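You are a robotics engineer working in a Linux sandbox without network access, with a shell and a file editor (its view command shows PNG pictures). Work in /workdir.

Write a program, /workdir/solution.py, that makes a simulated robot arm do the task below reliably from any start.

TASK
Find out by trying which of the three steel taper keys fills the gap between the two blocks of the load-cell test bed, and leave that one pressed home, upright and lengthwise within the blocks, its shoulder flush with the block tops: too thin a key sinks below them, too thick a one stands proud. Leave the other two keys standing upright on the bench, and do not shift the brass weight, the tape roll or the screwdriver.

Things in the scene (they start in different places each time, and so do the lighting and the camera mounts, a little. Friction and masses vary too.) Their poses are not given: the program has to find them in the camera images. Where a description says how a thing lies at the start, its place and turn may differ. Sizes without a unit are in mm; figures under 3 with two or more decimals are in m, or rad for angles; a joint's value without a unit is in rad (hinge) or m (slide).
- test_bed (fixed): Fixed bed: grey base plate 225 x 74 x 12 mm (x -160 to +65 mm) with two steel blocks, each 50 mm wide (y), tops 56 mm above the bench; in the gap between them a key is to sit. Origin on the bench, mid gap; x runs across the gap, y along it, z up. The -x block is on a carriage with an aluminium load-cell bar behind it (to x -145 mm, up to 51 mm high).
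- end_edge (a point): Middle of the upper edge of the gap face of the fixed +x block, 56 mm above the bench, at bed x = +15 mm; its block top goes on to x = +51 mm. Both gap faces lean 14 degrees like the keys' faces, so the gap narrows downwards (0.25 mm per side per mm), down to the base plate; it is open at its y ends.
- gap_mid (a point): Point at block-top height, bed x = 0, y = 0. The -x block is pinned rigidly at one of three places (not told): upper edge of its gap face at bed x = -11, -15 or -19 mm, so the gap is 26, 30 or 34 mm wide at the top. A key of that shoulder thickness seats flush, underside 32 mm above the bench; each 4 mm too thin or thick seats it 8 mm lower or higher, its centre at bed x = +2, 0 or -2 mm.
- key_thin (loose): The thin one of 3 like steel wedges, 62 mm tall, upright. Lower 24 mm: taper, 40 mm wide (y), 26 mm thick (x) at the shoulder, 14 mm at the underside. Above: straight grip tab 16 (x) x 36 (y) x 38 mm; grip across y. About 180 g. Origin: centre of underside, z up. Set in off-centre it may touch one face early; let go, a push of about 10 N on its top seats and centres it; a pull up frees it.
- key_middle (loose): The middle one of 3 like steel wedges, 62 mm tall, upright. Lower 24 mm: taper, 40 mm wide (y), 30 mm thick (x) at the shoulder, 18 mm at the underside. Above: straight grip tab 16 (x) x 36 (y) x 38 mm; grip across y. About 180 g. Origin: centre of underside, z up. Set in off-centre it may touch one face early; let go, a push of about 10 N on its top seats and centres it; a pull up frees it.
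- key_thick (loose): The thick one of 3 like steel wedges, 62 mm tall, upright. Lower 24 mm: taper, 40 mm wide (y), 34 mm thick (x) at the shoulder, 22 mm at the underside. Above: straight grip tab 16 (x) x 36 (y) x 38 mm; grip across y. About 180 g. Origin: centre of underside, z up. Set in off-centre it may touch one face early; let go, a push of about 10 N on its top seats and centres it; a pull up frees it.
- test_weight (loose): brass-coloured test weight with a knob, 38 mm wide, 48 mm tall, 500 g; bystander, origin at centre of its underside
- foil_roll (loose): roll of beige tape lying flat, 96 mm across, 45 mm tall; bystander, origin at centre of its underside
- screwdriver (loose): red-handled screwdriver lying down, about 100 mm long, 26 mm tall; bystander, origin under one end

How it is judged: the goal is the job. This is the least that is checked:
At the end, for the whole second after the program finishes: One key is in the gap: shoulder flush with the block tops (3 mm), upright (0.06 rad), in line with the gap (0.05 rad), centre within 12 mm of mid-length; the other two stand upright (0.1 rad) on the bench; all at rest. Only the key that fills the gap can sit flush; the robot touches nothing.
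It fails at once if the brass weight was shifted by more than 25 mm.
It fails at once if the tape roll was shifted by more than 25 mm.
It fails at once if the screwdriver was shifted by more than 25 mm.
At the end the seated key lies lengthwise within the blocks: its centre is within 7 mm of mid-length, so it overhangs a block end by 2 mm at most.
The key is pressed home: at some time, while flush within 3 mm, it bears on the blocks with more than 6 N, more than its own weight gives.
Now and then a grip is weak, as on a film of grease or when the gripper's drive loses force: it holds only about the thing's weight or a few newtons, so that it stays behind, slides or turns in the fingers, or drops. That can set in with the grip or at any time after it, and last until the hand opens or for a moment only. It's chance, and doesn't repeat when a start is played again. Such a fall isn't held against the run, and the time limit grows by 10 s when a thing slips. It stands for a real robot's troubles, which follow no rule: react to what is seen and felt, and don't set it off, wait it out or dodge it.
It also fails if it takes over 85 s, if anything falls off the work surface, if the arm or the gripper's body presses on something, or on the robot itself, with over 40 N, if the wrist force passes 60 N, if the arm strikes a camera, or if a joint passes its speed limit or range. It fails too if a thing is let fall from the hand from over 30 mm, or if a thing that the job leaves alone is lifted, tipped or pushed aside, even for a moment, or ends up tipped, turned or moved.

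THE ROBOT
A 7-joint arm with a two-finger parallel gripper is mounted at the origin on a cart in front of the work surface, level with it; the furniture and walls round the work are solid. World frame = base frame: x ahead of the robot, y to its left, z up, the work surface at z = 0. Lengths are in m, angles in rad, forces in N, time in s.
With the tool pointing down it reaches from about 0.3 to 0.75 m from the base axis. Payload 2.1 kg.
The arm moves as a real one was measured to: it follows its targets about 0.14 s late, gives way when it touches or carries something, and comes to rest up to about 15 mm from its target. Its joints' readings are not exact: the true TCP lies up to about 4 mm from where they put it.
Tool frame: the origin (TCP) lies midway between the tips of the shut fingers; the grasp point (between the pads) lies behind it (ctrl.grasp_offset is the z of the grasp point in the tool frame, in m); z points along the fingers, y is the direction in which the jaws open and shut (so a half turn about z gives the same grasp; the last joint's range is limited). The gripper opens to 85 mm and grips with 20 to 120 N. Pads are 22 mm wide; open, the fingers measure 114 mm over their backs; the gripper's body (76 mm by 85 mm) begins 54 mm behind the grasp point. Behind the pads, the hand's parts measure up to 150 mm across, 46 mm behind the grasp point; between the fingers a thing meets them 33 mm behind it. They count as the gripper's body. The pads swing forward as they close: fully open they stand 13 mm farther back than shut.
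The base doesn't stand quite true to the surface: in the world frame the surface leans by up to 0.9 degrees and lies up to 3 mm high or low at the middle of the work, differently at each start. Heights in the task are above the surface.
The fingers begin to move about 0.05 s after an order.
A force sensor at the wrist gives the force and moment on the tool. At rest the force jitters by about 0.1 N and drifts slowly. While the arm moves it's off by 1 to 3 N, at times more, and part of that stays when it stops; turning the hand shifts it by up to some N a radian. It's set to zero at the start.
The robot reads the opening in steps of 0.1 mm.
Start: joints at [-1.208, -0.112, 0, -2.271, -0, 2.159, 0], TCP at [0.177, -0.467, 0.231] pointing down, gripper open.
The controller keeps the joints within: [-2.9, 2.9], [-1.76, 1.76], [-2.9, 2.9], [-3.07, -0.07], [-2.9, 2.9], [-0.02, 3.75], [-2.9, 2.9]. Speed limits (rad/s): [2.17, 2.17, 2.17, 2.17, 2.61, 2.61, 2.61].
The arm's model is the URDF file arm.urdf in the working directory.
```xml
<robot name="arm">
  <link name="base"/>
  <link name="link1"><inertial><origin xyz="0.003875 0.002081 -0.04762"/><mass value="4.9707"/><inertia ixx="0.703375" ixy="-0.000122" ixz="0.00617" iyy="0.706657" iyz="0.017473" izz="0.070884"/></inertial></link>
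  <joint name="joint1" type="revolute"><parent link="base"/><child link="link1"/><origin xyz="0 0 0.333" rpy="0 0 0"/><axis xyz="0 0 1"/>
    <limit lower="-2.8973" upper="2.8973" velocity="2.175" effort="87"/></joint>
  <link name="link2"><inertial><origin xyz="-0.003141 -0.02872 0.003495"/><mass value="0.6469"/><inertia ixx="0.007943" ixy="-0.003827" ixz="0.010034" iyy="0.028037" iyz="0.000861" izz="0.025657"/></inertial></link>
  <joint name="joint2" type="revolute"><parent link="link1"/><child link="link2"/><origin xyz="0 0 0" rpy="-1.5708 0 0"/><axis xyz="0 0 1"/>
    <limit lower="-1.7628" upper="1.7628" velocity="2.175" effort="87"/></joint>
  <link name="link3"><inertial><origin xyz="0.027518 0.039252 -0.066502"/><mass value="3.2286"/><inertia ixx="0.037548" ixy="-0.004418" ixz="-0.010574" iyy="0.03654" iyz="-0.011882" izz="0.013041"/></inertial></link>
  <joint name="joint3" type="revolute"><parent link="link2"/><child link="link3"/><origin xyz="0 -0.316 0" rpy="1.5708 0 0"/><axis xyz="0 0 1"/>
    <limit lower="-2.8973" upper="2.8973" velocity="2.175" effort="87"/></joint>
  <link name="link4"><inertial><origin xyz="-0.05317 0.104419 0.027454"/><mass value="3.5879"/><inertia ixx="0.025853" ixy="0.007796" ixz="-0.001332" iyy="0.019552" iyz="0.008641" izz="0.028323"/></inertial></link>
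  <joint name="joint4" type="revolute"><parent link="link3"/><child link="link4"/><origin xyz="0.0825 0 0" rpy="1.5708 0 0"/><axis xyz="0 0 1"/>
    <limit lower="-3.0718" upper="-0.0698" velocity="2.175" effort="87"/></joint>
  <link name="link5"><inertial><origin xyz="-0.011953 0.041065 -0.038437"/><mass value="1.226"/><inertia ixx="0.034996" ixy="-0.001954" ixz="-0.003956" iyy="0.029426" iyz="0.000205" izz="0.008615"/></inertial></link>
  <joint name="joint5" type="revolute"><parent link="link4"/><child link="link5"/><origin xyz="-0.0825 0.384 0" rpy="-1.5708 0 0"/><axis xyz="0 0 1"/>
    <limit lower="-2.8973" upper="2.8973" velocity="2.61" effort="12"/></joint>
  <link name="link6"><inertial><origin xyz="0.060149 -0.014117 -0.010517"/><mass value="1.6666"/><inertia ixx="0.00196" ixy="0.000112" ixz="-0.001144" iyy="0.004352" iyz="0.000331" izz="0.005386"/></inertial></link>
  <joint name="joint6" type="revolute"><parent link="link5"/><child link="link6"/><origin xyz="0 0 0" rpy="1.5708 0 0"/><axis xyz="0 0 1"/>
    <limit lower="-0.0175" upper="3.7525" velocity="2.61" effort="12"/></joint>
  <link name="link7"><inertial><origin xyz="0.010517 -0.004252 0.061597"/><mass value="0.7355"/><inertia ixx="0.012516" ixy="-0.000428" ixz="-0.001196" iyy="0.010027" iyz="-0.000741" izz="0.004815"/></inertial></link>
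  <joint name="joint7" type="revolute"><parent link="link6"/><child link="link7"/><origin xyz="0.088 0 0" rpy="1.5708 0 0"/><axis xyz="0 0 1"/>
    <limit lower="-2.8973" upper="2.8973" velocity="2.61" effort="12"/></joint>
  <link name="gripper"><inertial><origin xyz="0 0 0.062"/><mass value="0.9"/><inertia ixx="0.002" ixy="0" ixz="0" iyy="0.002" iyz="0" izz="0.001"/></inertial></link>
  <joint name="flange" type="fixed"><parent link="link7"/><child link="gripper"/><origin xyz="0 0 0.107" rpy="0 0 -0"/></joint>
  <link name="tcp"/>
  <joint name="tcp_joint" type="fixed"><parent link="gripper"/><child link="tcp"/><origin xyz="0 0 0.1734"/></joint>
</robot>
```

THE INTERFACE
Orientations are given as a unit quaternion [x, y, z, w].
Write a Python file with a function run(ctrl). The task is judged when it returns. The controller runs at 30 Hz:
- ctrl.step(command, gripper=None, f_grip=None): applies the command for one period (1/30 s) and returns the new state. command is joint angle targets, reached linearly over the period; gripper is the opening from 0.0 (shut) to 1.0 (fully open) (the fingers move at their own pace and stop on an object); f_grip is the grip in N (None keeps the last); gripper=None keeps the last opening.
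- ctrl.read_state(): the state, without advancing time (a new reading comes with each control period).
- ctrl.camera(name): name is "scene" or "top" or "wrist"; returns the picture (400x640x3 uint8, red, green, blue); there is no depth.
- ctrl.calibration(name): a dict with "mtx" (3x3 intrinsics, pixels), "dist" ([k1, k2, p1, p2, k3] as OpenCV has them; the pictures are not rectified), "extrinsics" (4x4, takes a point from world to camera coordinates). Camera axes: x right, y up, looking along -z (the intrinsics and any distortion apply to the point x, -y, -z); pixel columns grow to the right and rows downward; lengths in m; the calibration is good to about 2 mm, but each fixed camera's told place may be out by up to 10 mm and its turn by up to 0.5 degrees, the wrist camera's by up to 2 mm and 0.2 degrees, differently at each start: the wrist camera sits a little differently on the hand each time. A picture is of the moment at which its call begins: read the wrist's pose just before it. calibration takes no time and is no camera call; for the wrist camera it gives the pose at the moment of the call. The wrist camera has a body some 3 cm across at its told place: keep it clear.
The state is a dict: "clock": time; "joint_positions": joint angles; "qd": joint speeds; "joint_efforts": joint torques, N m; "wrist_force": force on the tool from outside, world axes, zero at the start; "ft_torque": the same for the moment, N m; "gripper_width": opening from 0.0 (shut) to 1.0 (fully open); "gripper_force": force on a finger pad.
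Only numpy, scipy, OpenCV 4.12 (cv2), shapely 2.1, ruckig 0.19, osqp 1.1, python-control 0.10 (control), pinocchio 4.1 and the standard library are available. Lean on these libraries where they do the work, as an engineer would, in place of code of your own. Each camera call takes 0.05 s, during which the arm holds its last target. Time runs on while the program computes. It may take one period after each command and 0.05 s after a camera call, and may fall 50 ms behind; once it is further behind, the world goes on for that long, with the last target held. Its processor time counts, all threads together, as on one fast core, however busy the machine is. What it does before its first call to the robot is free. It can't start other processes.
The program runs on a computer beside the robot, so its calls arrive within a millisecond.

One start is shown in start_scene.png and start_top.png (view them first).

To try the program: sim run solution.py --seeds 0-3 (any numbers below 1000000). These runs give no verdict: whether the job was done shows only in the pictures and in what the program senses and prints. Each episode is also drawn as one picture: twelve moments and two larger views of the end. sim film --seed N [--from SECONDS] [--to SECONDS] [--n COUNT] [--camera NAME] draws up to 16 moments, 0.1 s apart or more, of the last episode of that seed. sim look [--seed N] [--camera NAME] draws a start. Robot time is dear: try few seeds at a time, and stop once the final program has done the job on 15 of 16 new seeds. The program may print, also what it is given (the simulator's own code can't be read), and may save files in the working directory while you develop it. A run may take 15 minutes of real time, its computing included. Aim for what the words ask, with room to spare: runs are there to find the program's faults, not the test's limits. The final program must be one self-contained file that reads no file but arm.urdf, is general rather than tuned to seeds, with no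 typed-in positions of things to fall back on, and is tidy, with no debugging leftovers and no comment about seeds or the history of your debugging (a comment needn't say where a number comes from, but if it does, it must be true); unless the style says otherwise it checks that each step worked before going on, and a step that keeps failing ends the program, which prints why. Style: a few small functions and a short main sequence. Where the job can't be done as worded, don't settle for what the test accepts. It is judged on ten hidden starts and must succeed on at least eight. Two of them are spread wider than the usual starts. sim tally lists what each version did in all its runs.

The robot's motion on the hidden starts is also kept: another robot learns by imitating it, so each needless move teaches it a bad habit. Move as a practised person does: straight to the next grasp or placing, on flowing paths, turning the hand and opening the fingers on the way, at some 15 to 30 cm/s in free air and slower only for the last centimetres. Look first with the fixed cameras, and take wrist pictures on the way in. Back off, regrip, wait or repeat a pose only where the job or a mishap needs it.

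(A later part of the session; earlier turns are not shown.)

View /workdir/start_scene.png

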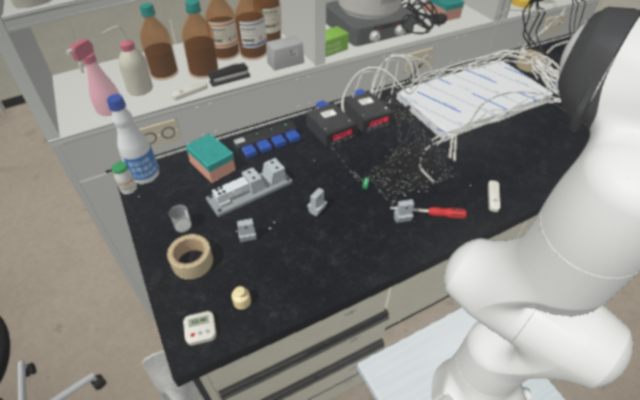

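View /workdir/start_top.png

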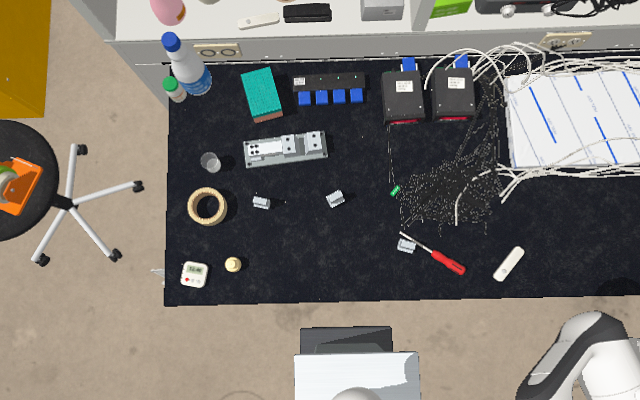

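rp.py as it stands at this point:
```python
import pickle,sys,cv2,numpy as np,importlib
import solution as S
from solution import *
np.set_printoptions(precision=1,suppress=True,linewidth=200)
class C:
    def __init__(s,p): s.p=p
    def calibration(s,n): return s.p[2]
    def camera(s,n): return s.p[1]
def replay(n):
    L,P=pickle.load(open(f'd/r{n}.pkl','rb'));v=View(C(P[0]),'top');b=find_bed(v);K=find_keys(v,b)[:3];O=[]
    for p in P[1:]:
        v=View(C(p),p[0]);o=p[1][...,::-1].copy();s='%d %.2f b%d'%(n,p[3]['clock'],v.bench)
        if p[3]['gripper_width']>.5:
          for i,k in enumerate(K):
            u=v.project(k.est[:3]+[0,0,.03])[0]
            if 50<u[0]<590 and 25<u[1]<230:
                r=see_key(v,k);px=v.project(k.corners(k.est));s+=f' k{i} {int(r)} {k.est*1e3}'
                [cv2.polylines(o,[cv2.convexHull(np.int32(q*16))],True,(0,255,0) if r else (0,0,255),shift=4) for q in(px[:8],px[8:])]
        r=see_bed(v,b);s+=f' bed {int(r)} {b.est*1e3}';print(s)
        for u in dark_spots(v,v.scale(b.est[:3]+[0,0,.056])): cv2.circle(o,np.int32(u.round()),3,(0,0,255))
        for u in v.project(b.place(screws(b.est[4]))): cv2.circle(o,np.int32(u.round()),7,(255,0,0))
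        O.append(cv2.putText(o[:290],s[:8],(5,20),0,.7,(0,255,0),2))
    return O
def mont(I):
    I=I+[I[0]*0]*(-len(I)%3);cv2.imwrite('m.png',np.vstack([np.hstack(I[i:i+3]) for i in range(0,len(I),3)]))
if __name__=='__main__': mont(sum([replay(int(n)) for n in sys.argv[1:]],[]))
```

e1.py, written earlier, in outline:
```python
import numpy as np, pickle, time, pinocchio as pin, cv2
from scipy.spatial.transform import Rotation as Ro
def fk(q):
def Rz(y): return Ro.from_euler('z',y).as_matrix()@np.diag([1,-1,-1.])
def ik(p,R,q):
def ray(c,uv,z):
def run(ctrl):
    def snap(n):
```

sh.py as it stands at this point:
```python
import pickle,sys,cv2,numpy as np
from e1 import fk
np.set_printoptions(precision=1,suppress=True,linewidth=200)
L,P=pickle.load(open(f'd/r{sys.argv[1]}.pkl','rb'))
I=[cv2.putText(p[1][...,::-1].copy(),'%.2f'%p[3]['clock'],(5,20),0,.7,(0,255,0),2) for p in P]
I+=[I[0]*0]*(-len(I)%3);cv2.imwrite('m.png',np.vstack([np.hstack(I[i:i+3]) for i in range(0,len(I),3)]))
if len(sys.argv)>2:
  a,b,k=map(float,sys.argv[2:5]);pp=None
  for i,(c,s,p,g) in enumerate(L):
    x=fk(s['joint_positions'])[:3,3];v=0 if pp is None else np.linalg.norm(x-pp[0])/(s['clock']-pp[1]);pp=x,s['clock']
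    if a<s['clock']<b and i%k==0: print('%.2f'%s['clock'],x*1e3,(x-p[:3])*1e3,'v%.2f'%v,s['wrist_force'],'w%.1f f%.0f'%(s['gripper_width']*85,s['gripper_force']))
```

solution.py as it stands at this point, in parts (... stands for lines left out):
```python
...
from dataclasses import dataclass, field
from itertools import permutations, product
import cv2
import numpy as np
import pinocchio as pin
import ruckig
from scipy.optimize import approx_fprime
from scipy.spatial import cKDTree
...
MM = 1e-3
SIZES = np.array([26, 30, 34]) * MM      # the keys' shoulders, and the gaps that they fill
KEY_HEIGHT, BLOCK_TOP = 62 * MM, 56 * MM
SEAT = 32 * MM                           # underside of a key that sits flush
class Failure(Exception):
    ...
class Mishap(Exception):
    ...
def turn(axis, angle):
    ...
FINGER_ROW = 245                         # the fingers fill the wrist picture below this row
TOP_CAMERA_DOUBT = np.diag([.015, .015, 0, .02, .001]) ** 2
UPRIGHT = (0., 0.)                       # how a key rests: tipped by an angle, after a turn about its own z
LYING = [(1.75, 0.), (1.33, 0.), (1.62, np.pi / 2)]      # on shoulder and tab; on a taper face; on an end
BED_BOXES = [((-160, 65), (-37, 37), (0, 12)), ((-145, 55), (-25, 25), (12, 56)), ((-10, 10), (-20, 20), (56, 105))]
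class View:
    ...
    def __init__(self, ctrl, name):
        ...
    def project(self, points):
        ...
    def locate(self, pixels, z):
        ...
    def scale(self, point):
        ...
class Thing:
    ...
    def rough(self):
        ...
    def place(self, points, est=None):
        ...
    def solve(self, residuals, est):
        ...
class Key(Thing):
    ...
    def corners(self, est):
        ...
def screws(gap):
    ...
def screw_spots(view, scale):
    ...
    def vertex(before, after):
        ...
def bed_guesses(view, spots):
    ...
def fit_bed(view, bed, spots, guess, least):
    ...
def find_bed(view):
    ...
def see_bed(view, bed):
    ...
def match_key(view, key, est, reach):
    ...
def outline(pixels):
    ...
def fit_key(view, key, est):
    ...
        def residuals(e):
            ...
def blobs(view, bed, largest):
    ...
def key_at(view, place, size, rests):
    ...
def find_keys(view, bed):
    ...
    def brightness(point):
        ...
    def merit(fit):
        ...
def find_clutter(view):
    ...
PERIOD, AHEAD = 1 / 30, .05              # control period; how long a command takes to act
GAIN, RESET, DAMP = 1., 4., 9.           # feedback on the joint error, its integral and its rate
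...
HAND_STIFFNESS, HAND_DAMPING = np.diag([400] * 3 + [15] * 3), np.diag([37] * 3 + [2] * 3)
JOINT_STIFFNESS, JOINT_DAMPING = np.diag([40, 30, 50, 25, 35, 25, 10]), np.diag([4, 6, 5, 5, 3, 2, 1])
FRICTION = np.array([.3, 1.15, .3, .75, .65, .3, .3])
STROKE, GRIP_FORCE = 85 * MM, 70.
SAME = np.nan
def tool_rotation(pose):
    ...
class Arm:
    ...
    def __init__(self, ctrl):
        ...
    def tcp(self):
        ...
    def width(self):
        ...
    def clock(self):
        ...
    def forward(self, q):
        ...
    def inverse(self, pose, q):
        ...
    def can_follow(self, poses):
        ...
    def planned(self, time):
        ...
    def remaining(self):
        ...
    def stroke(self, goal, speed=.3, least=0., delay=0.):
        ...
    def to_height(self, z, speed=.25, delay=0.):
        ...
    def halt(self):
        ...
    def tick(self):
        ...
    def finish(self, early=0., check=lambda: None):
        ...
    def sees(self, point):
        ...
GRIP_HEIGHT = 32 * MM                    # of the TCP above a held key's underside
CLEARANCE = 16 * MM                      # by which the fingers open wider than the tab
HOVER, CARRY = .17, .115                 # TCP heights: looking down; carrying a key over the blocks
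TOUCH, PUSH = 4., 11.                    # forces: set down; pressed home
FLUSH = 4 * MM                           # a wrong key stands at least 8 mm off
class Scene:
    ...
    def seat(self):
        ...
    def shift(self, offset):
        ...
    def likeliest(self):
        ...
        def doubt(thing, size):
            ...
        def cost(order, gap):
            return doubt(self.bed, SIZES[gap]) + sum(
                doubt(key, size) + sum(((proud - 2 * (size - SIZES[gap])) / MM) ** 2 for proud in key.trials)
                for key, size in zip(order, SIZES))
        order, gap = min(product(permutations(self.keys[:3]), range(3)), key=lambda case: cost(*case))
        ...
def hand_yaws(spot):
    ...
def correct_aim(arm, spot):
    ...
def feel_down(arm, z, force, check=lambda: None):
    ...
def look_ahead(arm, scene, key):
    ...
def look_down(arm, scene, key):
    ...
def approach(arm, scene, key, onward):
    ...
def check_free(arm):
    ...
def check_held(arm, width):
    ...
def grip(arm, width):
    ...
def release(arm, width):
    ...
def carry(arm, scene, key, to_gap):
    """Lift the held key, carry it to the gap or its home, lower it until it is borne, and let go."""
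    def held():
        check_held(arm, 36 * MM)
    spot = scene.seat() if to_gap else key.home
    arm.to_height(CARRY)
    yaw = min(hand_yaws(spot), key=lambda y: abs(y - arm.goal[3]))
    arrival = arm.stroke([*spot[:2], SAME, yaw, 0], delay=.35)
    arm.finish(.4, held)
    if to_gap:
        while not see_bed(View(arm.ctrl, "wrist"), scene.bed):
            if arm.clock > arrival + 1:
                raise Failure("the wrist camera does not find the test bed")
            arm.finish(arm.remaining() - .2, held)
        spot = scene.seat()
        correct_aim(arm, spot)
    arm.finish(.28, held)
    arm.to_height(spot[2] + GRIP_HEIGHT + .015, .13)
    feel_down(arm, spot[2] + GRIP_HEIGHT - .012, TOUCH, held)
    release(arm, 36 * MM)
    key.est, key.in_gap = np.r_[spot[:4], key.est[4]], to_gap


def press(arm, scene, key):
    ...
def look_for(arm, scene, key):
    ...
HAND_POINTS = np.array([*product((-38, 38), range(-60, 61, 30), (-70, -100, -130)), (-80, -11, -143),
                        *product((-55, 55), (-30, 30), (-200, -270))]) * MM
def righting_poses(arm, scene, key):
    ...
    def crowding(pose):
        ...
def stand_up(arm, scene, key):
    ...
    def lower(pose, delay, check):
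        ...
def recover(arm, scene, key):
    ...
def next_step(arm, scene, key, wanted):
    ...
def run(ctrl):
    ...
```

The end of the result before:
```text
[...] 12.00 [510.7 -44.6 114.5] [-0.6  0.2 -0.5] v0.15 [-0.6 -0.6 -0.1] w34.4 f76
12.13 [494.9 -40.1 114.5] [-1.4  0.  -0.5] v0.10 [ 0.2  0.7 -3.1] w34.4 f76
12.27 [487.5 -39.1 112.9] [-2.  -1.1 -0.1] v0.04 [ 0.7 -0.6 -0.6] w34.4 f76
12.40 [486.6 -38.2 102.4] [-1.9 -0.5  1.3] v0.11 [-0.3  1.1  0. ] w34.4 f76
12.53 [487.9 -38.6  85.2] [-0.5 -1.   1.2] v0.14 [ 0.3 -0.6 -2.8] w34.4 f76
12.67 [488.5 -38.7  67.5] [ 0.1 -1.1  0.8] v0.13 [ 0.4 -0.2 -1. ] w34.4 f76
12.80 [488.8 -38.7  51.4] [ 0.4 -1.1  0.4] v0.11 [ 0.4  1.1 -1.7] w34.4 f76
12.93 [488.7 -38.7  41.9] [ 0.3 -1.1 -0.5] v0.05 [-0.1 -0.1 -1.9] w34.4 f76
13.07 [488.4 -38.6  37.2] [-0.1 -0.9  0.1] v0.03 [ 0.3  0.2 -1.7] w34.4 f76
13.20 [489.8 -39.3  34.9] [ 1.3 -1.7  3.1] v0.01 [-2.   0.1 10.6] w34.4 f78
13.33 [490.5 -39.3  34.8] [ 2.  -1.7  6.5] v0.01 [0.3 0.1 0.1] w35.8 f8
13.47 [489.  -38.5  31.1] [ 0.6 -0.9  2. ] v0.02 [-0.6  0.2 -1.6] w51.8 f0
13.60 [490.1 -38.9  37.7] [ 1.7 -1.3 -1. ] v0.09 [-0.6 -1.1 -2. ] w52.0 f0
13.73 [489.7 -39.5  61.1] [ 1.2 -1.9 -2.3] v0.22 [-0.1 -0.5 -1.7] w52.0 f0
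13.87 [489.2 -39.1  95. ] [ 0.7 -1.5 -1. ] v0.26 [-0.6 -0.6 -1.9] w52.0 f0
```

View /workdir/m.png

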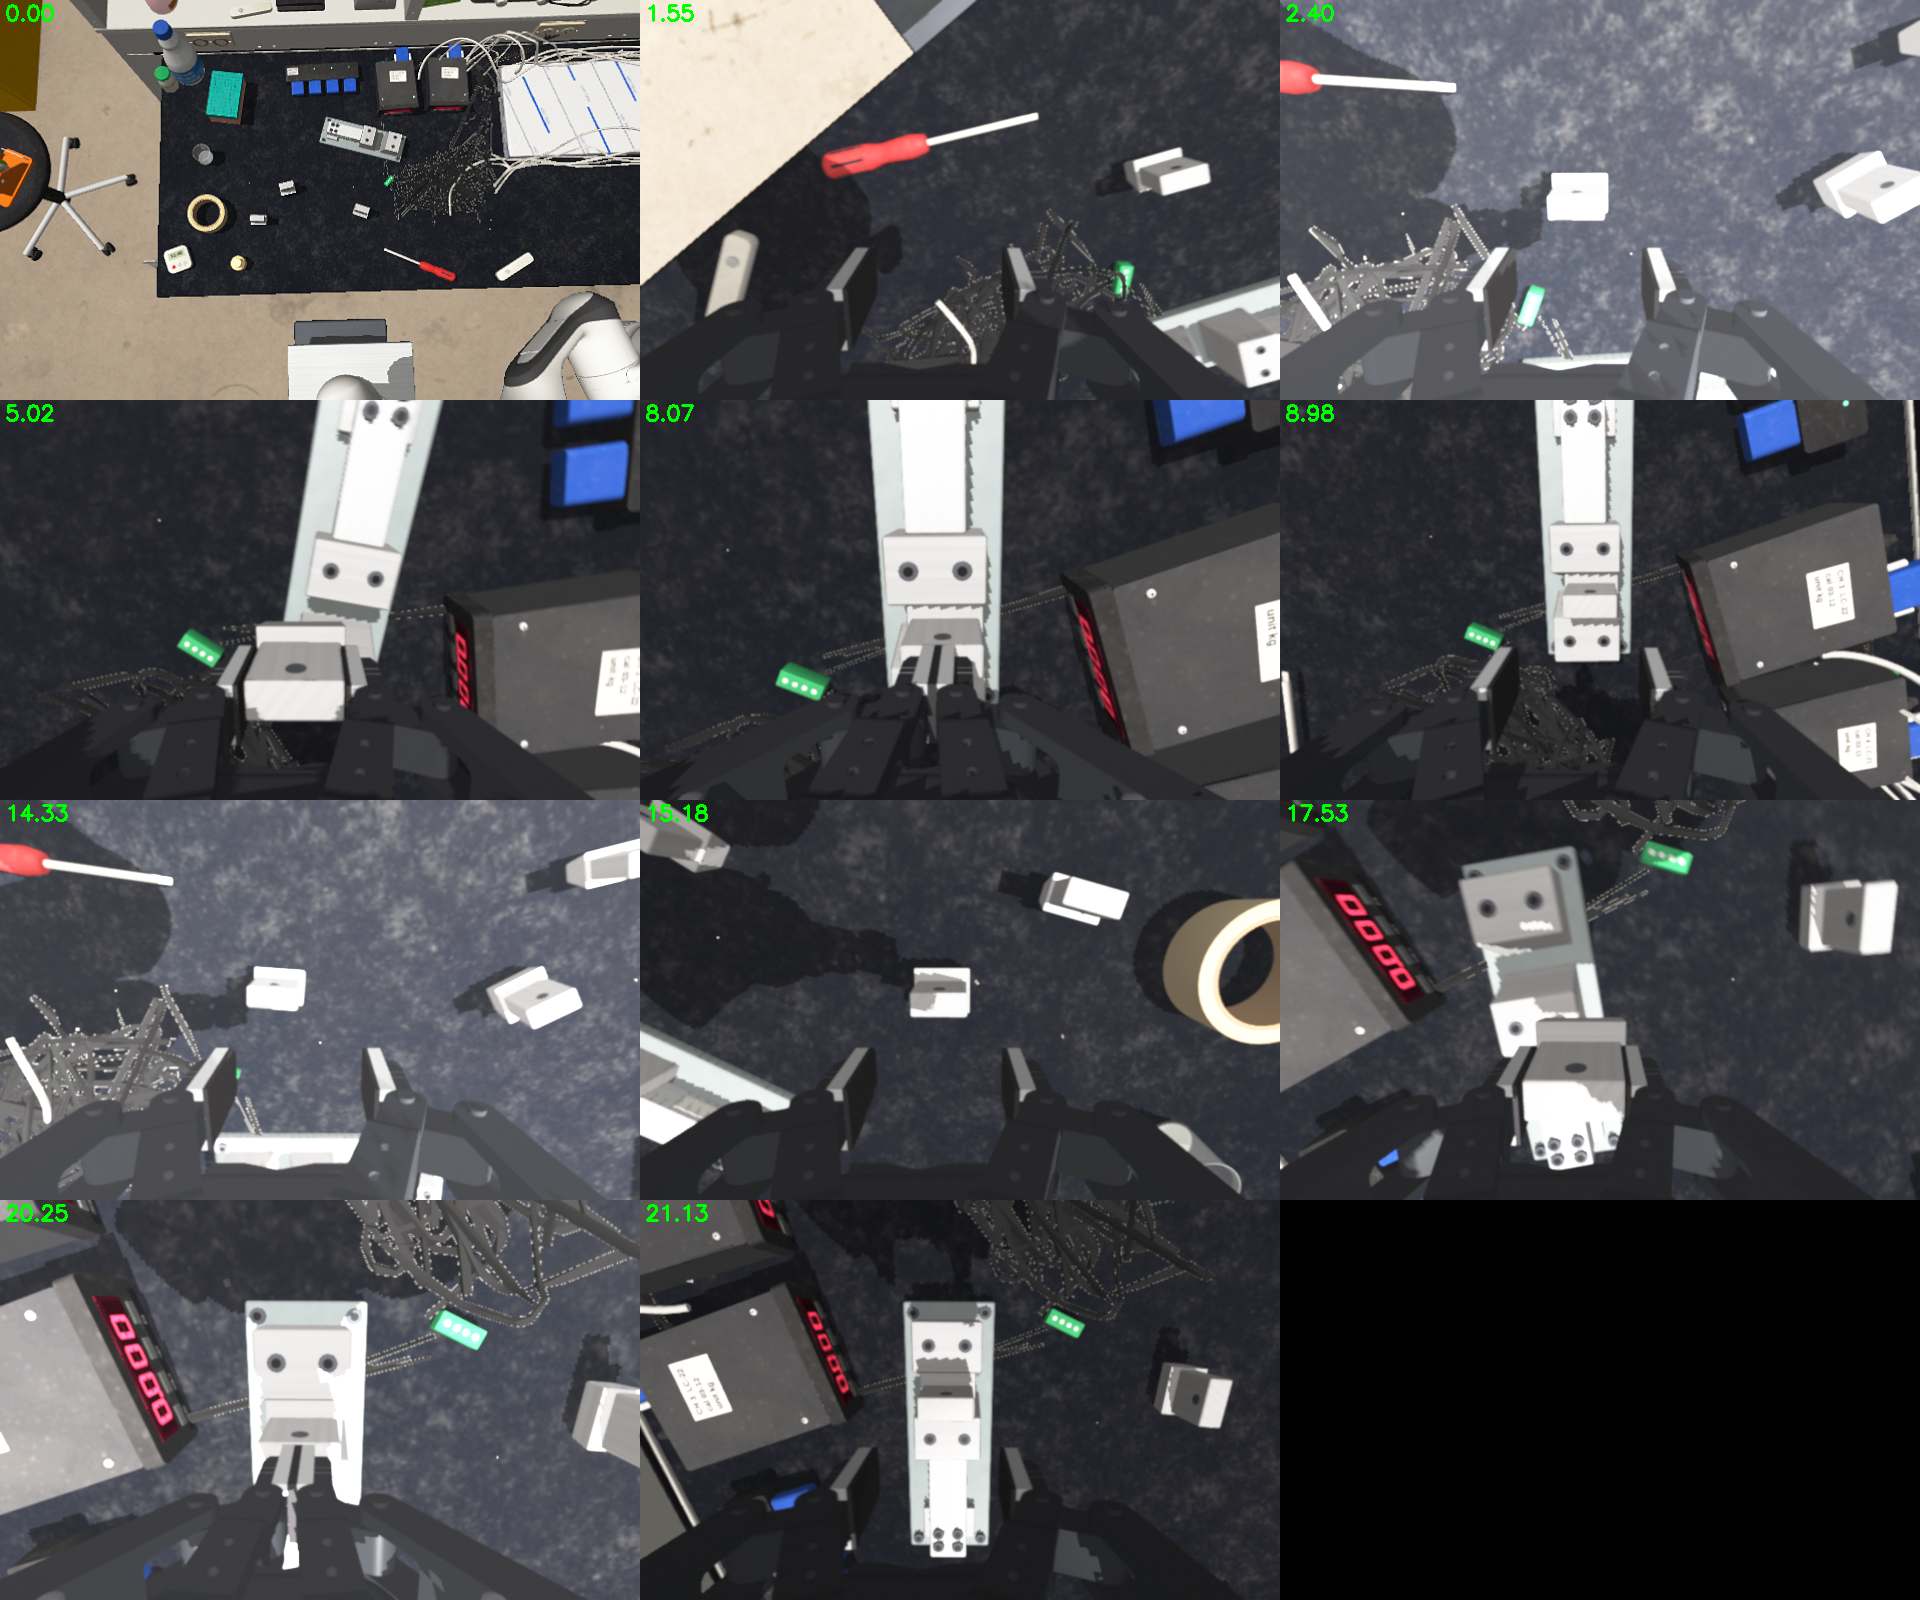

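```bash
cd /workdir; cat > x3.py <<'E'
from rp import *
from e1 import fk
import glob,os
def ev(f,T):
    L,P=pickle.load(open(f,'rb'));v=View(C(P[0]),'top');b=find_bed(v);s=f[2:-4]+' %.1f'%(b.est[4]*1e3);out=[]
    for i,p in enumerate(P[1:],1):
        v=View(C(p),'wrist');u=v.project(b.place(screws(b.est[4])[:4]))
        if not((u[:,0]>70)&(u[:,0]<570)&(u[:,1]>50)&(u[:,1]<235)).any(): continue
        r=see_bed(v,b);s+=' %.1f/%.1f'%(b.est[2]*1e3,b.est[4]*1e3) if r else ' -'
        if P[i-1][3]['gripper_width']<.1 and P[i-1][3]['wrist_force'][2]>8 and r:
            top=fk(P[i-1][3]['joint_positions'])[2,3];e=(top-.094-b.est[2])*1e3;e-=8*round(e/8)
            sgn=np.sign((turn('z',-b.est[3])@(v.eye-b.est[:3]))[0]);dot=b.place(np.array([.015-b.est[4]/2+sgn*.008,0,top-b.est[2]-.018]));c=v.project(dot)[0]
            pa=cv2.GaussianBlur(cv2.getRectSubPix(v.grey,(41,15),c.tolist()),(0,0),1);r_=np.log(cv2.morphologyEx(pa,cv2.MORPH_CLOSE,np.ones((1,21)))/pa);w=np.maximum(r_-.5*r_.max(),0);x=(w.sum(0)@np.arange(-20,21))/w.sum()
            s+=' => err %.1f side %d y %.1f |'%(e,sgn,x/v.scale(dot)*1e3);out.append(e)
            t=cv2.resize(cv2.getRectSubPix(p[1],(101,141),c.tolist()),None,fx=2,fy=2,interpolation=cv2.INTER_CUBIC)[...,::-1].copy();cv2.circle(t,(101,141),2,(0,0,255));T.append(t)
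    print(s);return out
T=[];E=sum([ev(f,T) for f in sorted(glob.glob('d/r*_*.pkl'),key=os.path.getmtime)[int(sys.argv[1]):]],[]);print(np.mean(E),np.std(E))
T+=[T[0]*0]*(-len(T)%8);cv2.imwrite('m.png',np.vstack([np.hstack(T[i:i+8]) for i in range(0,len(T),8)]))
E
python x3.py 0
```

View /workdir/m.png

```text
r13_49 30.0 2.5/29.7 3.4/29.6 1.0/30.4 => err 1.0 side 1 y -0.5 |
r14_48 29.9 -0.5/30.0 -1.3/29.9 -0.8/29.8 0.3/29.7 => err -2.3 side -1 y 3.6 |
r15_50 30.0 0.1/30.2 0.7/30.0 - 1.4/30.1 => err 0.2 side 1 y -1.9 |
r16_51 25.0 -1.8/25.7 -1.6/25.6 -1.9/25.6 -1.0/25.8 => err -0.8 side -1 y 3.3 |
r17_85 26.4 -1.6/25.9 -0.8/25.7 -0.5/25.7 0.3/26.1 => err -0.7 side -1 y 1.8 |
r18_94 26.4 2.7/26.2 3.1/26.1 2.0/26.1 => err 1.7 side 1 y -1.2 |
r19_7 34.5 -0.1/34.3 1.7/34.1 2.1/34.0 2.2/33.9 1.5/34.0 => err -0.5 side -1 y 1.5 |
r20_20 26.0 -3.1/26.2 -3.1/27.5 -3.2/27.5 -2.6/26.9 => err 0.5 side -1 y 2.4 |
r21_96 26.4 1.9/26.1 0.9/26.3 1.3/26.3 1.6/26.3 => err 2.0 side -1 y 0.7 | - 2.0/26.3 2.3/26.3 1.8/26.2 => err 2.0 side 1 y -1.1 |
r22_93 26.2 - 0.1/26.2 0.5/26.2 0.9/26.3 => err 0.8 side -1 y 1.5 | 1.2/26.2 1.6/26.2 3.0/26.3 => err -1.3 side 1 y -0.7 |
r23_94 30.3 0.3/29.6 0.6/29.6 -0.9/30.1 => err -0.3 side -1 y 3.1 | -0.4/30.2 -0.2/30.2 -1.0/30.3 => err -0.0 side 1 y 0.7 |
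r24_88 34.1 0.8/34.0 0.3/34.0 1.2/33.1 => err -2.9 side -1 y 3.4 | 0.9/33.1 0.4/33.2 -0.3/33.2 => err -1.4 side 1 y 0.1 |
-0.13283402384726153 1.4119173638225344
```

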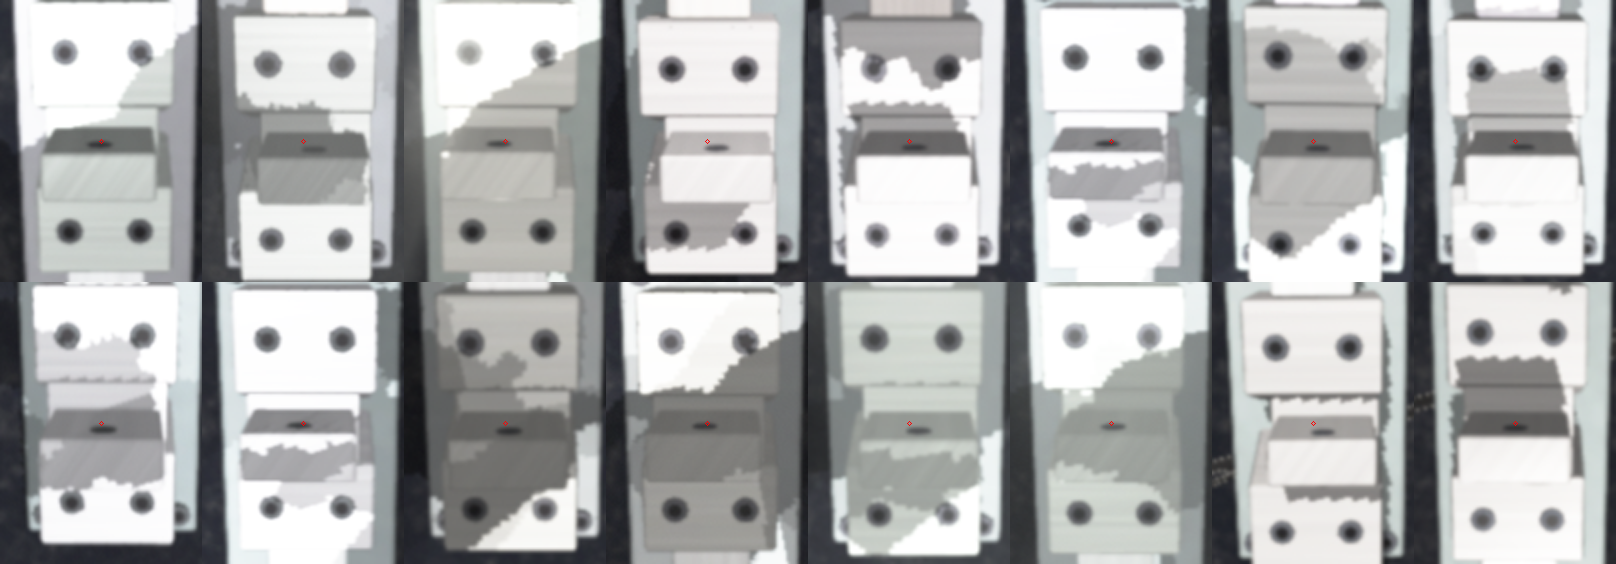

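```bash
cd /workdir; python - <<'E'
s=open('solution.py').read()
def rep(a,b):
    global s
    assert s.count(a)==1,a
    s=s.replace(a,b)
rep("    arm.finish(.4, held)\n","    arm.finish(.27, held)\n");rep("    arm.finish(.28, held)\n","")
rep('''            return doubt(self.bed, SIZES[gap]) + sum(
                doubt(key, size) + sum(((proud - 2 * (size - SIZES[gap])) / MM) ** 2 for proud in key.trials)
                for key, size in zip(order, SIZES))
''','''            misfits = [proud - 2 * (size - SIZES[gap]) for key, size in zip(order, SIZES) for proud in key.trials]
            return (doubt(self.bed, SIZES[gap]) + sum(map(doubt, order, SIZES))
                    + sum(min(40, (misfit / MM) ** 2) for misfit in misfits))
''')
open('solution.py','w').write(s)
E
cat > inj_drop.py <<'E'
_s=W.step;ST={'t':None,'n':0}
def _st(s,q,g=None,f=None):
    st=s.c.read_state()
    if ST['t'] is None and st['gripper_force']>50: ST['t']=st['clock'];ST['d']=[.15,.8,1.,1.2][int(A[0].tcp[0]*1e5)%4];print('inject',ST['d'])
    if ST['t'] and 0<st['clock']-ST['t']-ST['d']<(.5 if ST['d']<.2 else .22): g=40/85
    return _s(s,q,g,f)
W.step=_st
E
python mk.py inj_drop.py; sim run dev.py --seeds 14-17 | grep -v -e printed
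```

```text
seed 14: ran (15.23 s, 0.32 s of it while the program computed)
  peaks (forces smoothed over 0.04 s; joint_speed as a share of its limit): {'wrist_N': 19.29, 'joint_speed': 0.39}
    0.11 find_keys (array([  612.2,    87.5,    -0.1, -1308.3,    34. ]), [[468.1, 78.8, 30.3], [473.6, 237.2, 34.4], [393.7, -144.6, 26.9], [651.0, 370.6, 34.9]])
    3.21 approach (array([ 475.3,  228.6,   -1.8, 2469.6,   33.5]), array([  2.2,   1.6, 104.6]))
    inject 0.15
    mishap: the key is not between the fingers
    7.27 look_for (True, array([ 474.8,  228.4,    0.4, 2437.5,   33.5]), (0.0, 0.0))
    8.52 approach (array([ 475.2,  228.1,   -0.9, 2439.6,   33.4]), array([ -1.2,   0.4, 105.7]))
    11.60 feel_down (True, array([614.3,  80.6,  64.1]), array([-1.4, -0.2,  4.7]))
    13.00 feel_down (True, array([614.5,  80.1,  94.5]), array([-5. , -0. , 16.6]))
    13.93 press [  613.9    77.3    -1.5 -1316.2    34.7]
    tried the key of about 33 mm: its shoulder stands +2.0 mm
    done: this key fills the gap and is pressed home
    log 26_42 weak ticks 59
seed 15: ran (13.9 s, 0.13 s of it while the program computed)
  peaks (forces smoothed over 0.04 s; joint_speed as a share of its limit): {'wrist_N': 19.37, 'joint_speed': 0.48}
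    0.11 find_keys (array([  709.6,    89. ,    -0. , -1888.1,    33.8]), [[480.1, -28.1, 29.1], [526.8, 93.3, 34.5], [439.1, 218.8, 25.5], [659.5, 413.6, 34.8]])
    2.88 approach (array([ 524.8,   89.8,    0.1, 2902.9,   34.2]), array([  4.2,   6.8, 105.4]))
    inject 0.15
    mishap: the key is not between the fingers
    5.70 look_for (True, array([ 527.1,   93.7,    3.4, 2883.1,   34.2]), (0.0, 0.0))
    6.62 approach (array([ 525.4,   93.7,    2. , 2883.7,   34.2]), array([  0.6,  -0.2, 103.4]))
    10.17 feel_down (True, array([711.7,  86.7,  68.6]), array([-5.2, -3.4, 10.4]))
    11.67 feel_down (True, array([711.9,  89.3,  92.4]), array([-5.6, -1. , 17.3]))
    12.60 press [  709.3    87.7     0.  -1884.5    34.3]
    tried the key of about 34 mm: its shoulder stands -1.6 mm
    done: this key fills the gap and is pressed home
    log 27_43 weak ticks 2
seed 16: ran (30.39 s, 0.21 s of it while the program computed)
  peaks (forces smoothed over 0.04 s; joint_speed as a share of its limit): {'wrist_N': 19.64, 'joint_speed': 0.68}
    0.12 find_keys (array([  582.2,    73.6,    -0.2, -1672.7,    30.2]), [[475.6, 98.4, 25.6], [516.9, -67.9, 31.0], [475.2, 26.7, 35.5], [696.8, 345.2, 33.7]])
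    2.42 approach (array([517.7, -58.1,   2.7, 473.7,  29.4]), array([  2.2,   2.6, 105.7]))
    inject 1.0
    4.94 feel_down (True, array([585.4,  84.5, 115.7]), array([-2.5,  1.8, 12.9]))
    7.97 feel_down (True, array([585.9,  81.5,  77.7]), array([-5.3, -0.7, 15.6]))
    8.97 press [  585.6    81.4     1.8 -1673.2    30.3]
    tried the key of about 29 mm: its shoulder stands -18.1 mm
    9.14 approach (array([  585.6,    82. ,    15.7, -1674.4,    29.4]), array([ -0.7,   0.1, 119.4]))
    13.07 feel_down (False, array([517.2, -56.8,  22.5]), array([-0.6,  0.3, -1.5]))
    16.48 approach (array([480.7,  37.8,   1. , -16.3,  34.2]), array([  0.1,  -1.6, 107.1]))
    19.96 feel_down (True, array([585.3,  85.6,  70.7]), array([-3.8,  0.3,  8.6]))
    21.23 feel_down (True, array([585.4,  85.8, 104.3]), array([-5. ,  0.3, 16.5]))
    22.12 press [  584.     86.6     1.6 -1672.2    30.2]
    tried the key of about 34 mm: its shoulder stands +8.7 mm
    22.23 approach (array([  584.5,    86.2,    42.3, -1674.1,    34.2]), array([-0.4, -0.1, 94.2]))
    26.23 feel_down (True, array([482.2,  39.3,  34.4]), array([-1.9, -0.1, 10.1]))
    mishap: the key is not seen as expected
    29.04 look_for (True, array([534.5, -42.1,   1.7, 394.9,  29.4]), (1.75, 0.0))
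    giving up: the fallen key lies where the arm cannot right it
    log 28_41 weak ticks 3
seed 17: ran (13.37 s, 0.13 s of it while the program computed)
  peaks (forces smoothed over 0.04 s; joint_speed as a share of its limit): {'wrist_N': 18.54, 'joint_speed': 0.62}
    0.10 find_keys (array([  616.3,    13.4,    -0.2, -1664.5,    25.5]), [[502.4, -19.7, 28.9], [509.4, 109.6, 24.5], [410.6, 169.4, 34.6], [605.5, 404.2, 23.8]])
    2.87 approach (array([ 517. ,  105.6,    2. , 1008.3,   25.8]), array([  3.1,   0.6, 104.9]))
    inject 0.15
    mishap: the key is not between the fingers
    5.70 look_for (True, array([ 517.4,  107.9,   -0.9, 1001.6,   25.8]), (0.0, 0.0))
    6.68 approach (array([518.2, 105.4,   1.2, 998.4,  26.1]), array([ -2.3,   2.5, 107.5]))
    9.67 feel_down (True, array([626.5,   7.2,  62.1]), array([-3.3, -1. ,  7.9]))
    11.13 feel_down (True, array([626.4,   8.1,  94.7]), array([-4.2,  0.6, 15.4]))
    12.07 press [  625.9    10.9     1.  -1660.     25.9]
    tried the key of about 26 mm: its shoulder stands -0.2 mm
    done: this key fills the gap and is pressed home
    log 25_44 weak ticks 2
seed 14 drawn, picture: /workdir/pics/film_30_14.png
seed 15 drawn, picture: /workdir/pics/film_30_15.png
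seed 16 drawn, picture: /workdir/pics/film_30_16.png
seed 17 drawn, picture: /workdir/pics/film_30_17.png
4 run
```

```bash
cd /workdir; python sh.py 28_41 3 6.5 2
```

View /workdir/m.png

```text
3.06 [517.1 -58.6  29.7] [-0.6 -0.5 -1.8] v0.01 [-0.6  0.4  0.3] w52.0 f0
3.12 [517.3 -58.2  29.8] [-0.4 -0.1 -1.7] v0.01 [-0.5  0.8  0.4] w52.0 f0
3.19 [517.3 -57.8  29.8] [-0.4  0.3 -1.7] v0.00 [-0.8  0.4  0.3] w50.6 f0
3.26 [517.4 -57.9  30. ] [-0.3  0.2 -1.5] v0.00 [-0.8  0.2  0. ] w41.3 f0
3.33 [517.8 -58.1  30.6] [ 0.1  0.  -0.8] v0.02 [-0.6 -0.3 -0.5] w34.9 f70
3.39 [518.  -58.3  31.2] [ 0.4 -0.2 -0.6] v0.00 [-0.5  0.2 -1.5] w34.9 f70
3.46 [517.7 -58.1  32. ] [ 0.1  0.  -1.5] v0.02 [-0.7  0.2 -2.5] w34.9 f70
3.52 [517.9 -58.1  35.7] [ 0.2  0.  -2.5] v0.07 [-0.7 -0.2 -3.8] w34.9 f70
3.59 [518.5 -58.7  43.7] [ 0.8 -0.6 -3. ] v0.14 [-0.6  0.3 -2.7] w34.9 f70
3.66 [518.9 -59.6  55.5] [ 1.2 -1.5 -2.9] v0.19 [-1.6 -1.  -2.4] w34.9 f70
3.73 [518.6 -59.5  69.3] [ 0.9 -1.4 -2.3] v0.21 [-0.8  0.4 -1.6] w34.9 f70
3.79 [518.2 -58.   83.3] [ 0.1 -0.7 -1.9] v0.21 [-1.4 -1.2 -0.7] w34.9 f70
3.86 [518.2 -55.4  96. ] [-0.9 -0.3 -1.3] v0.19 [-1.4 -1.3  1.4] w34.9 f70
3.92 [519.6 -51.2 106. ] [-1.6 -0.6 -0.7] v0.16 [-1.5 -1.3  0.2] w34.9 f70
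3.99 [522.5 -44.7 112.2] [-1.9 -1.  -0.1] v0.14 [-1.9 -2.5 -0.2] w34.9 f70
4.06 [526.8 -35.1 114.8] [-1.9 -0.5  0.2] v0.17 [-2.4 -1.4 -2.3] w34.9 f70
4.12 [531.9 -23.5 115.4] [-1.9  0.3  0.4] v0.19 [-0.9 -0.1 -1.8] w34.9 f70
4.19 [537.7 -11.6 115.4] [-1.6  0.5  0.4] v0.20 [-0.1 -1.9 -0.8] w34.9 f70
4.26 [543.5   0.2 115.3] [-1.3  0.5  0.3] v0.20 [-2.1  0.4 -0.2] w34.9 f70
4.33 [549.2  11.9 115.2] [-1.1  0.3  0.2] v0.19 [ 0.3 -0.3 -0.3] w34.9 f70
4.39 [554.9  23.5 115. ] [-1.   0.2  0. ] v0.19 [-2.1  0.5 -1.3] w34.9 f70
4.46 [560.8  35.2 115.1] [-0.7  0.   0.1] v0.20 [-2.1  0.2  1.4] w39.6 f0
4.53 [566.8  46.8 115.7] [-0.2 -0.   0.7] v0.20 [ 0.6 -0.7  0.5] w40.0 f0
4.59 [572.   57.9 116.1] [-0.1  0.   1.1] v0.18 [ 0.1 -1.2 -1. ] w40.0 f0
4.66 [576.4  67.5 116.2] [-0.1  0.3  1.2] v0.15 [-2.  -0.4 -0.6] w34.4 f26
4.72 [580.1  74.6 116.3] [0.2 0.2 1.3] v0.11 [-0.8  0.2  2. ] w31.5 f64
4.84 [584.1  82.2 116.8] [0.8 1.  2. ] v0.05 [0.3 0.7 1.9] w31.4 f64
4.91 [584.9  84.1 116. ] [0.5 1.9 3. ] v0.03 [-2.3  1.2  9.3] w31.4 f66
4.97 [586.2  84.8 115.4] [1.1 2.6 6. ] v0.03 [-2.5  2.5 16. ] w31.4 f67
5.04 [587.   84.9 114.8] [1.9 2.7 6.2] v0.01 [0.8 0.4 2.5] w37.2 f1
5.11 [586.   83.6 112.2] [0.9 1.4 3.5] v0.06 [-0.7  0.3  0.2] w47.0 f0
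5.17 [584.8  82.4 109.8] [-0.4  0.2  0.3] v0.03 [-0.4 -0.2 -1.1] w51.9 f0
5.24 [584.9  82.6 110.9] [-0.2  0.4 -1.6] v0.03 [-1.  -0.1 -0.8] w52.0 f0
5.31 [585.5  83.  115.7] [ 0.4  0.8 -3. ] v0.09 [-0.9  0.5 -2.3] w52.0 f0
5.38 [585.6  82.9 123.7] [ 0.5  0.6 -3.4] v0.13 [-1.6 -0.6 -1.1] w52.0 f0
5.44 [585.5  82.7 133.4] [ 0.3  0.5 -2.8] v0.15 [-1.4  1.2 -0.4] w52.0 f0
5.51 [585.3  82.7 142.5] [ 0.2  0.4 -1.9] v0.13 [-0.  -0.2  0.9] w52.0 f0
5.58 [585.2  82.4 149.2] [ 0.1  0.2 -1.2] v0.09 [-0.3  0.1  1.4] w50.6 f0
5.64 [585.1  82.1 152.5] [-0.  -0.2 -0.7] v0.04 [-0.7 -0.3  0.9] w41.3 f0
5.71 [585.2  81.6 153.2] [ 0.1 -0.6 -0.7] v0.01 [-0.  -0.1  0.4] w31.4 f0
5.78 [585.1  81.6 152.8] [-0.1 -0.7 -1.1] v0.01 [-0.6 -0.3 -0.2] w21.4 f0
5.84 [584.9  82.  152.6] [-0.2 -0.2 -1. ] v0.01 [-0.3  0.3 -0.4] w11.4 f0
5.91 [585.1  81.8 152.2] [-0.  -0.4  0.2] v0.01 [-0.4 -0.1  0.7] w1.5 f0
5.97 [585.5  81.3 150.6] [ 0.4 -0.9  1.2] v0.03 [-0.6  0.8  0.2] w0.0 f0
6.04 [585.7  81.  147.9] [ 0.6 -1.2  1.1] v0.04 [-0.3  0.3  0.1] w0.0 f0
6.11 [585.6  81.2 144.8] [ 0.5 -1.1  0.7] v0.05 [-1.  -0.  -0.1] w0.0 f0
6.17 [585.4  81.6 141.9] [ 0.3 -0.6  0.5] v0.04 [-0.8  0.   0. ] w0.0 f0
6.24 [585.3  81.8 139.2] [ 0.2 -0.4  0.5] v0.04 [-0.1  0.2 -0. ] w0.0 f0
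6.31 [585.4  81.5 136.6] [ 0.3 -0.7  0.5] v0.04 [-0.4 -0.3 -0. ] w0.0 f0
6.38 [585.5  81.3 133.9] [ 0.4 -0.9  0.5] v0.04 [ 0.2 -0.7  0.6] w0.0 f0
6.44 [585.5  81.5 131.1] [ 0.4 -0.7  0.4] v0.04 [ 0.1 -0.4  0.4] w0.0 f0
```

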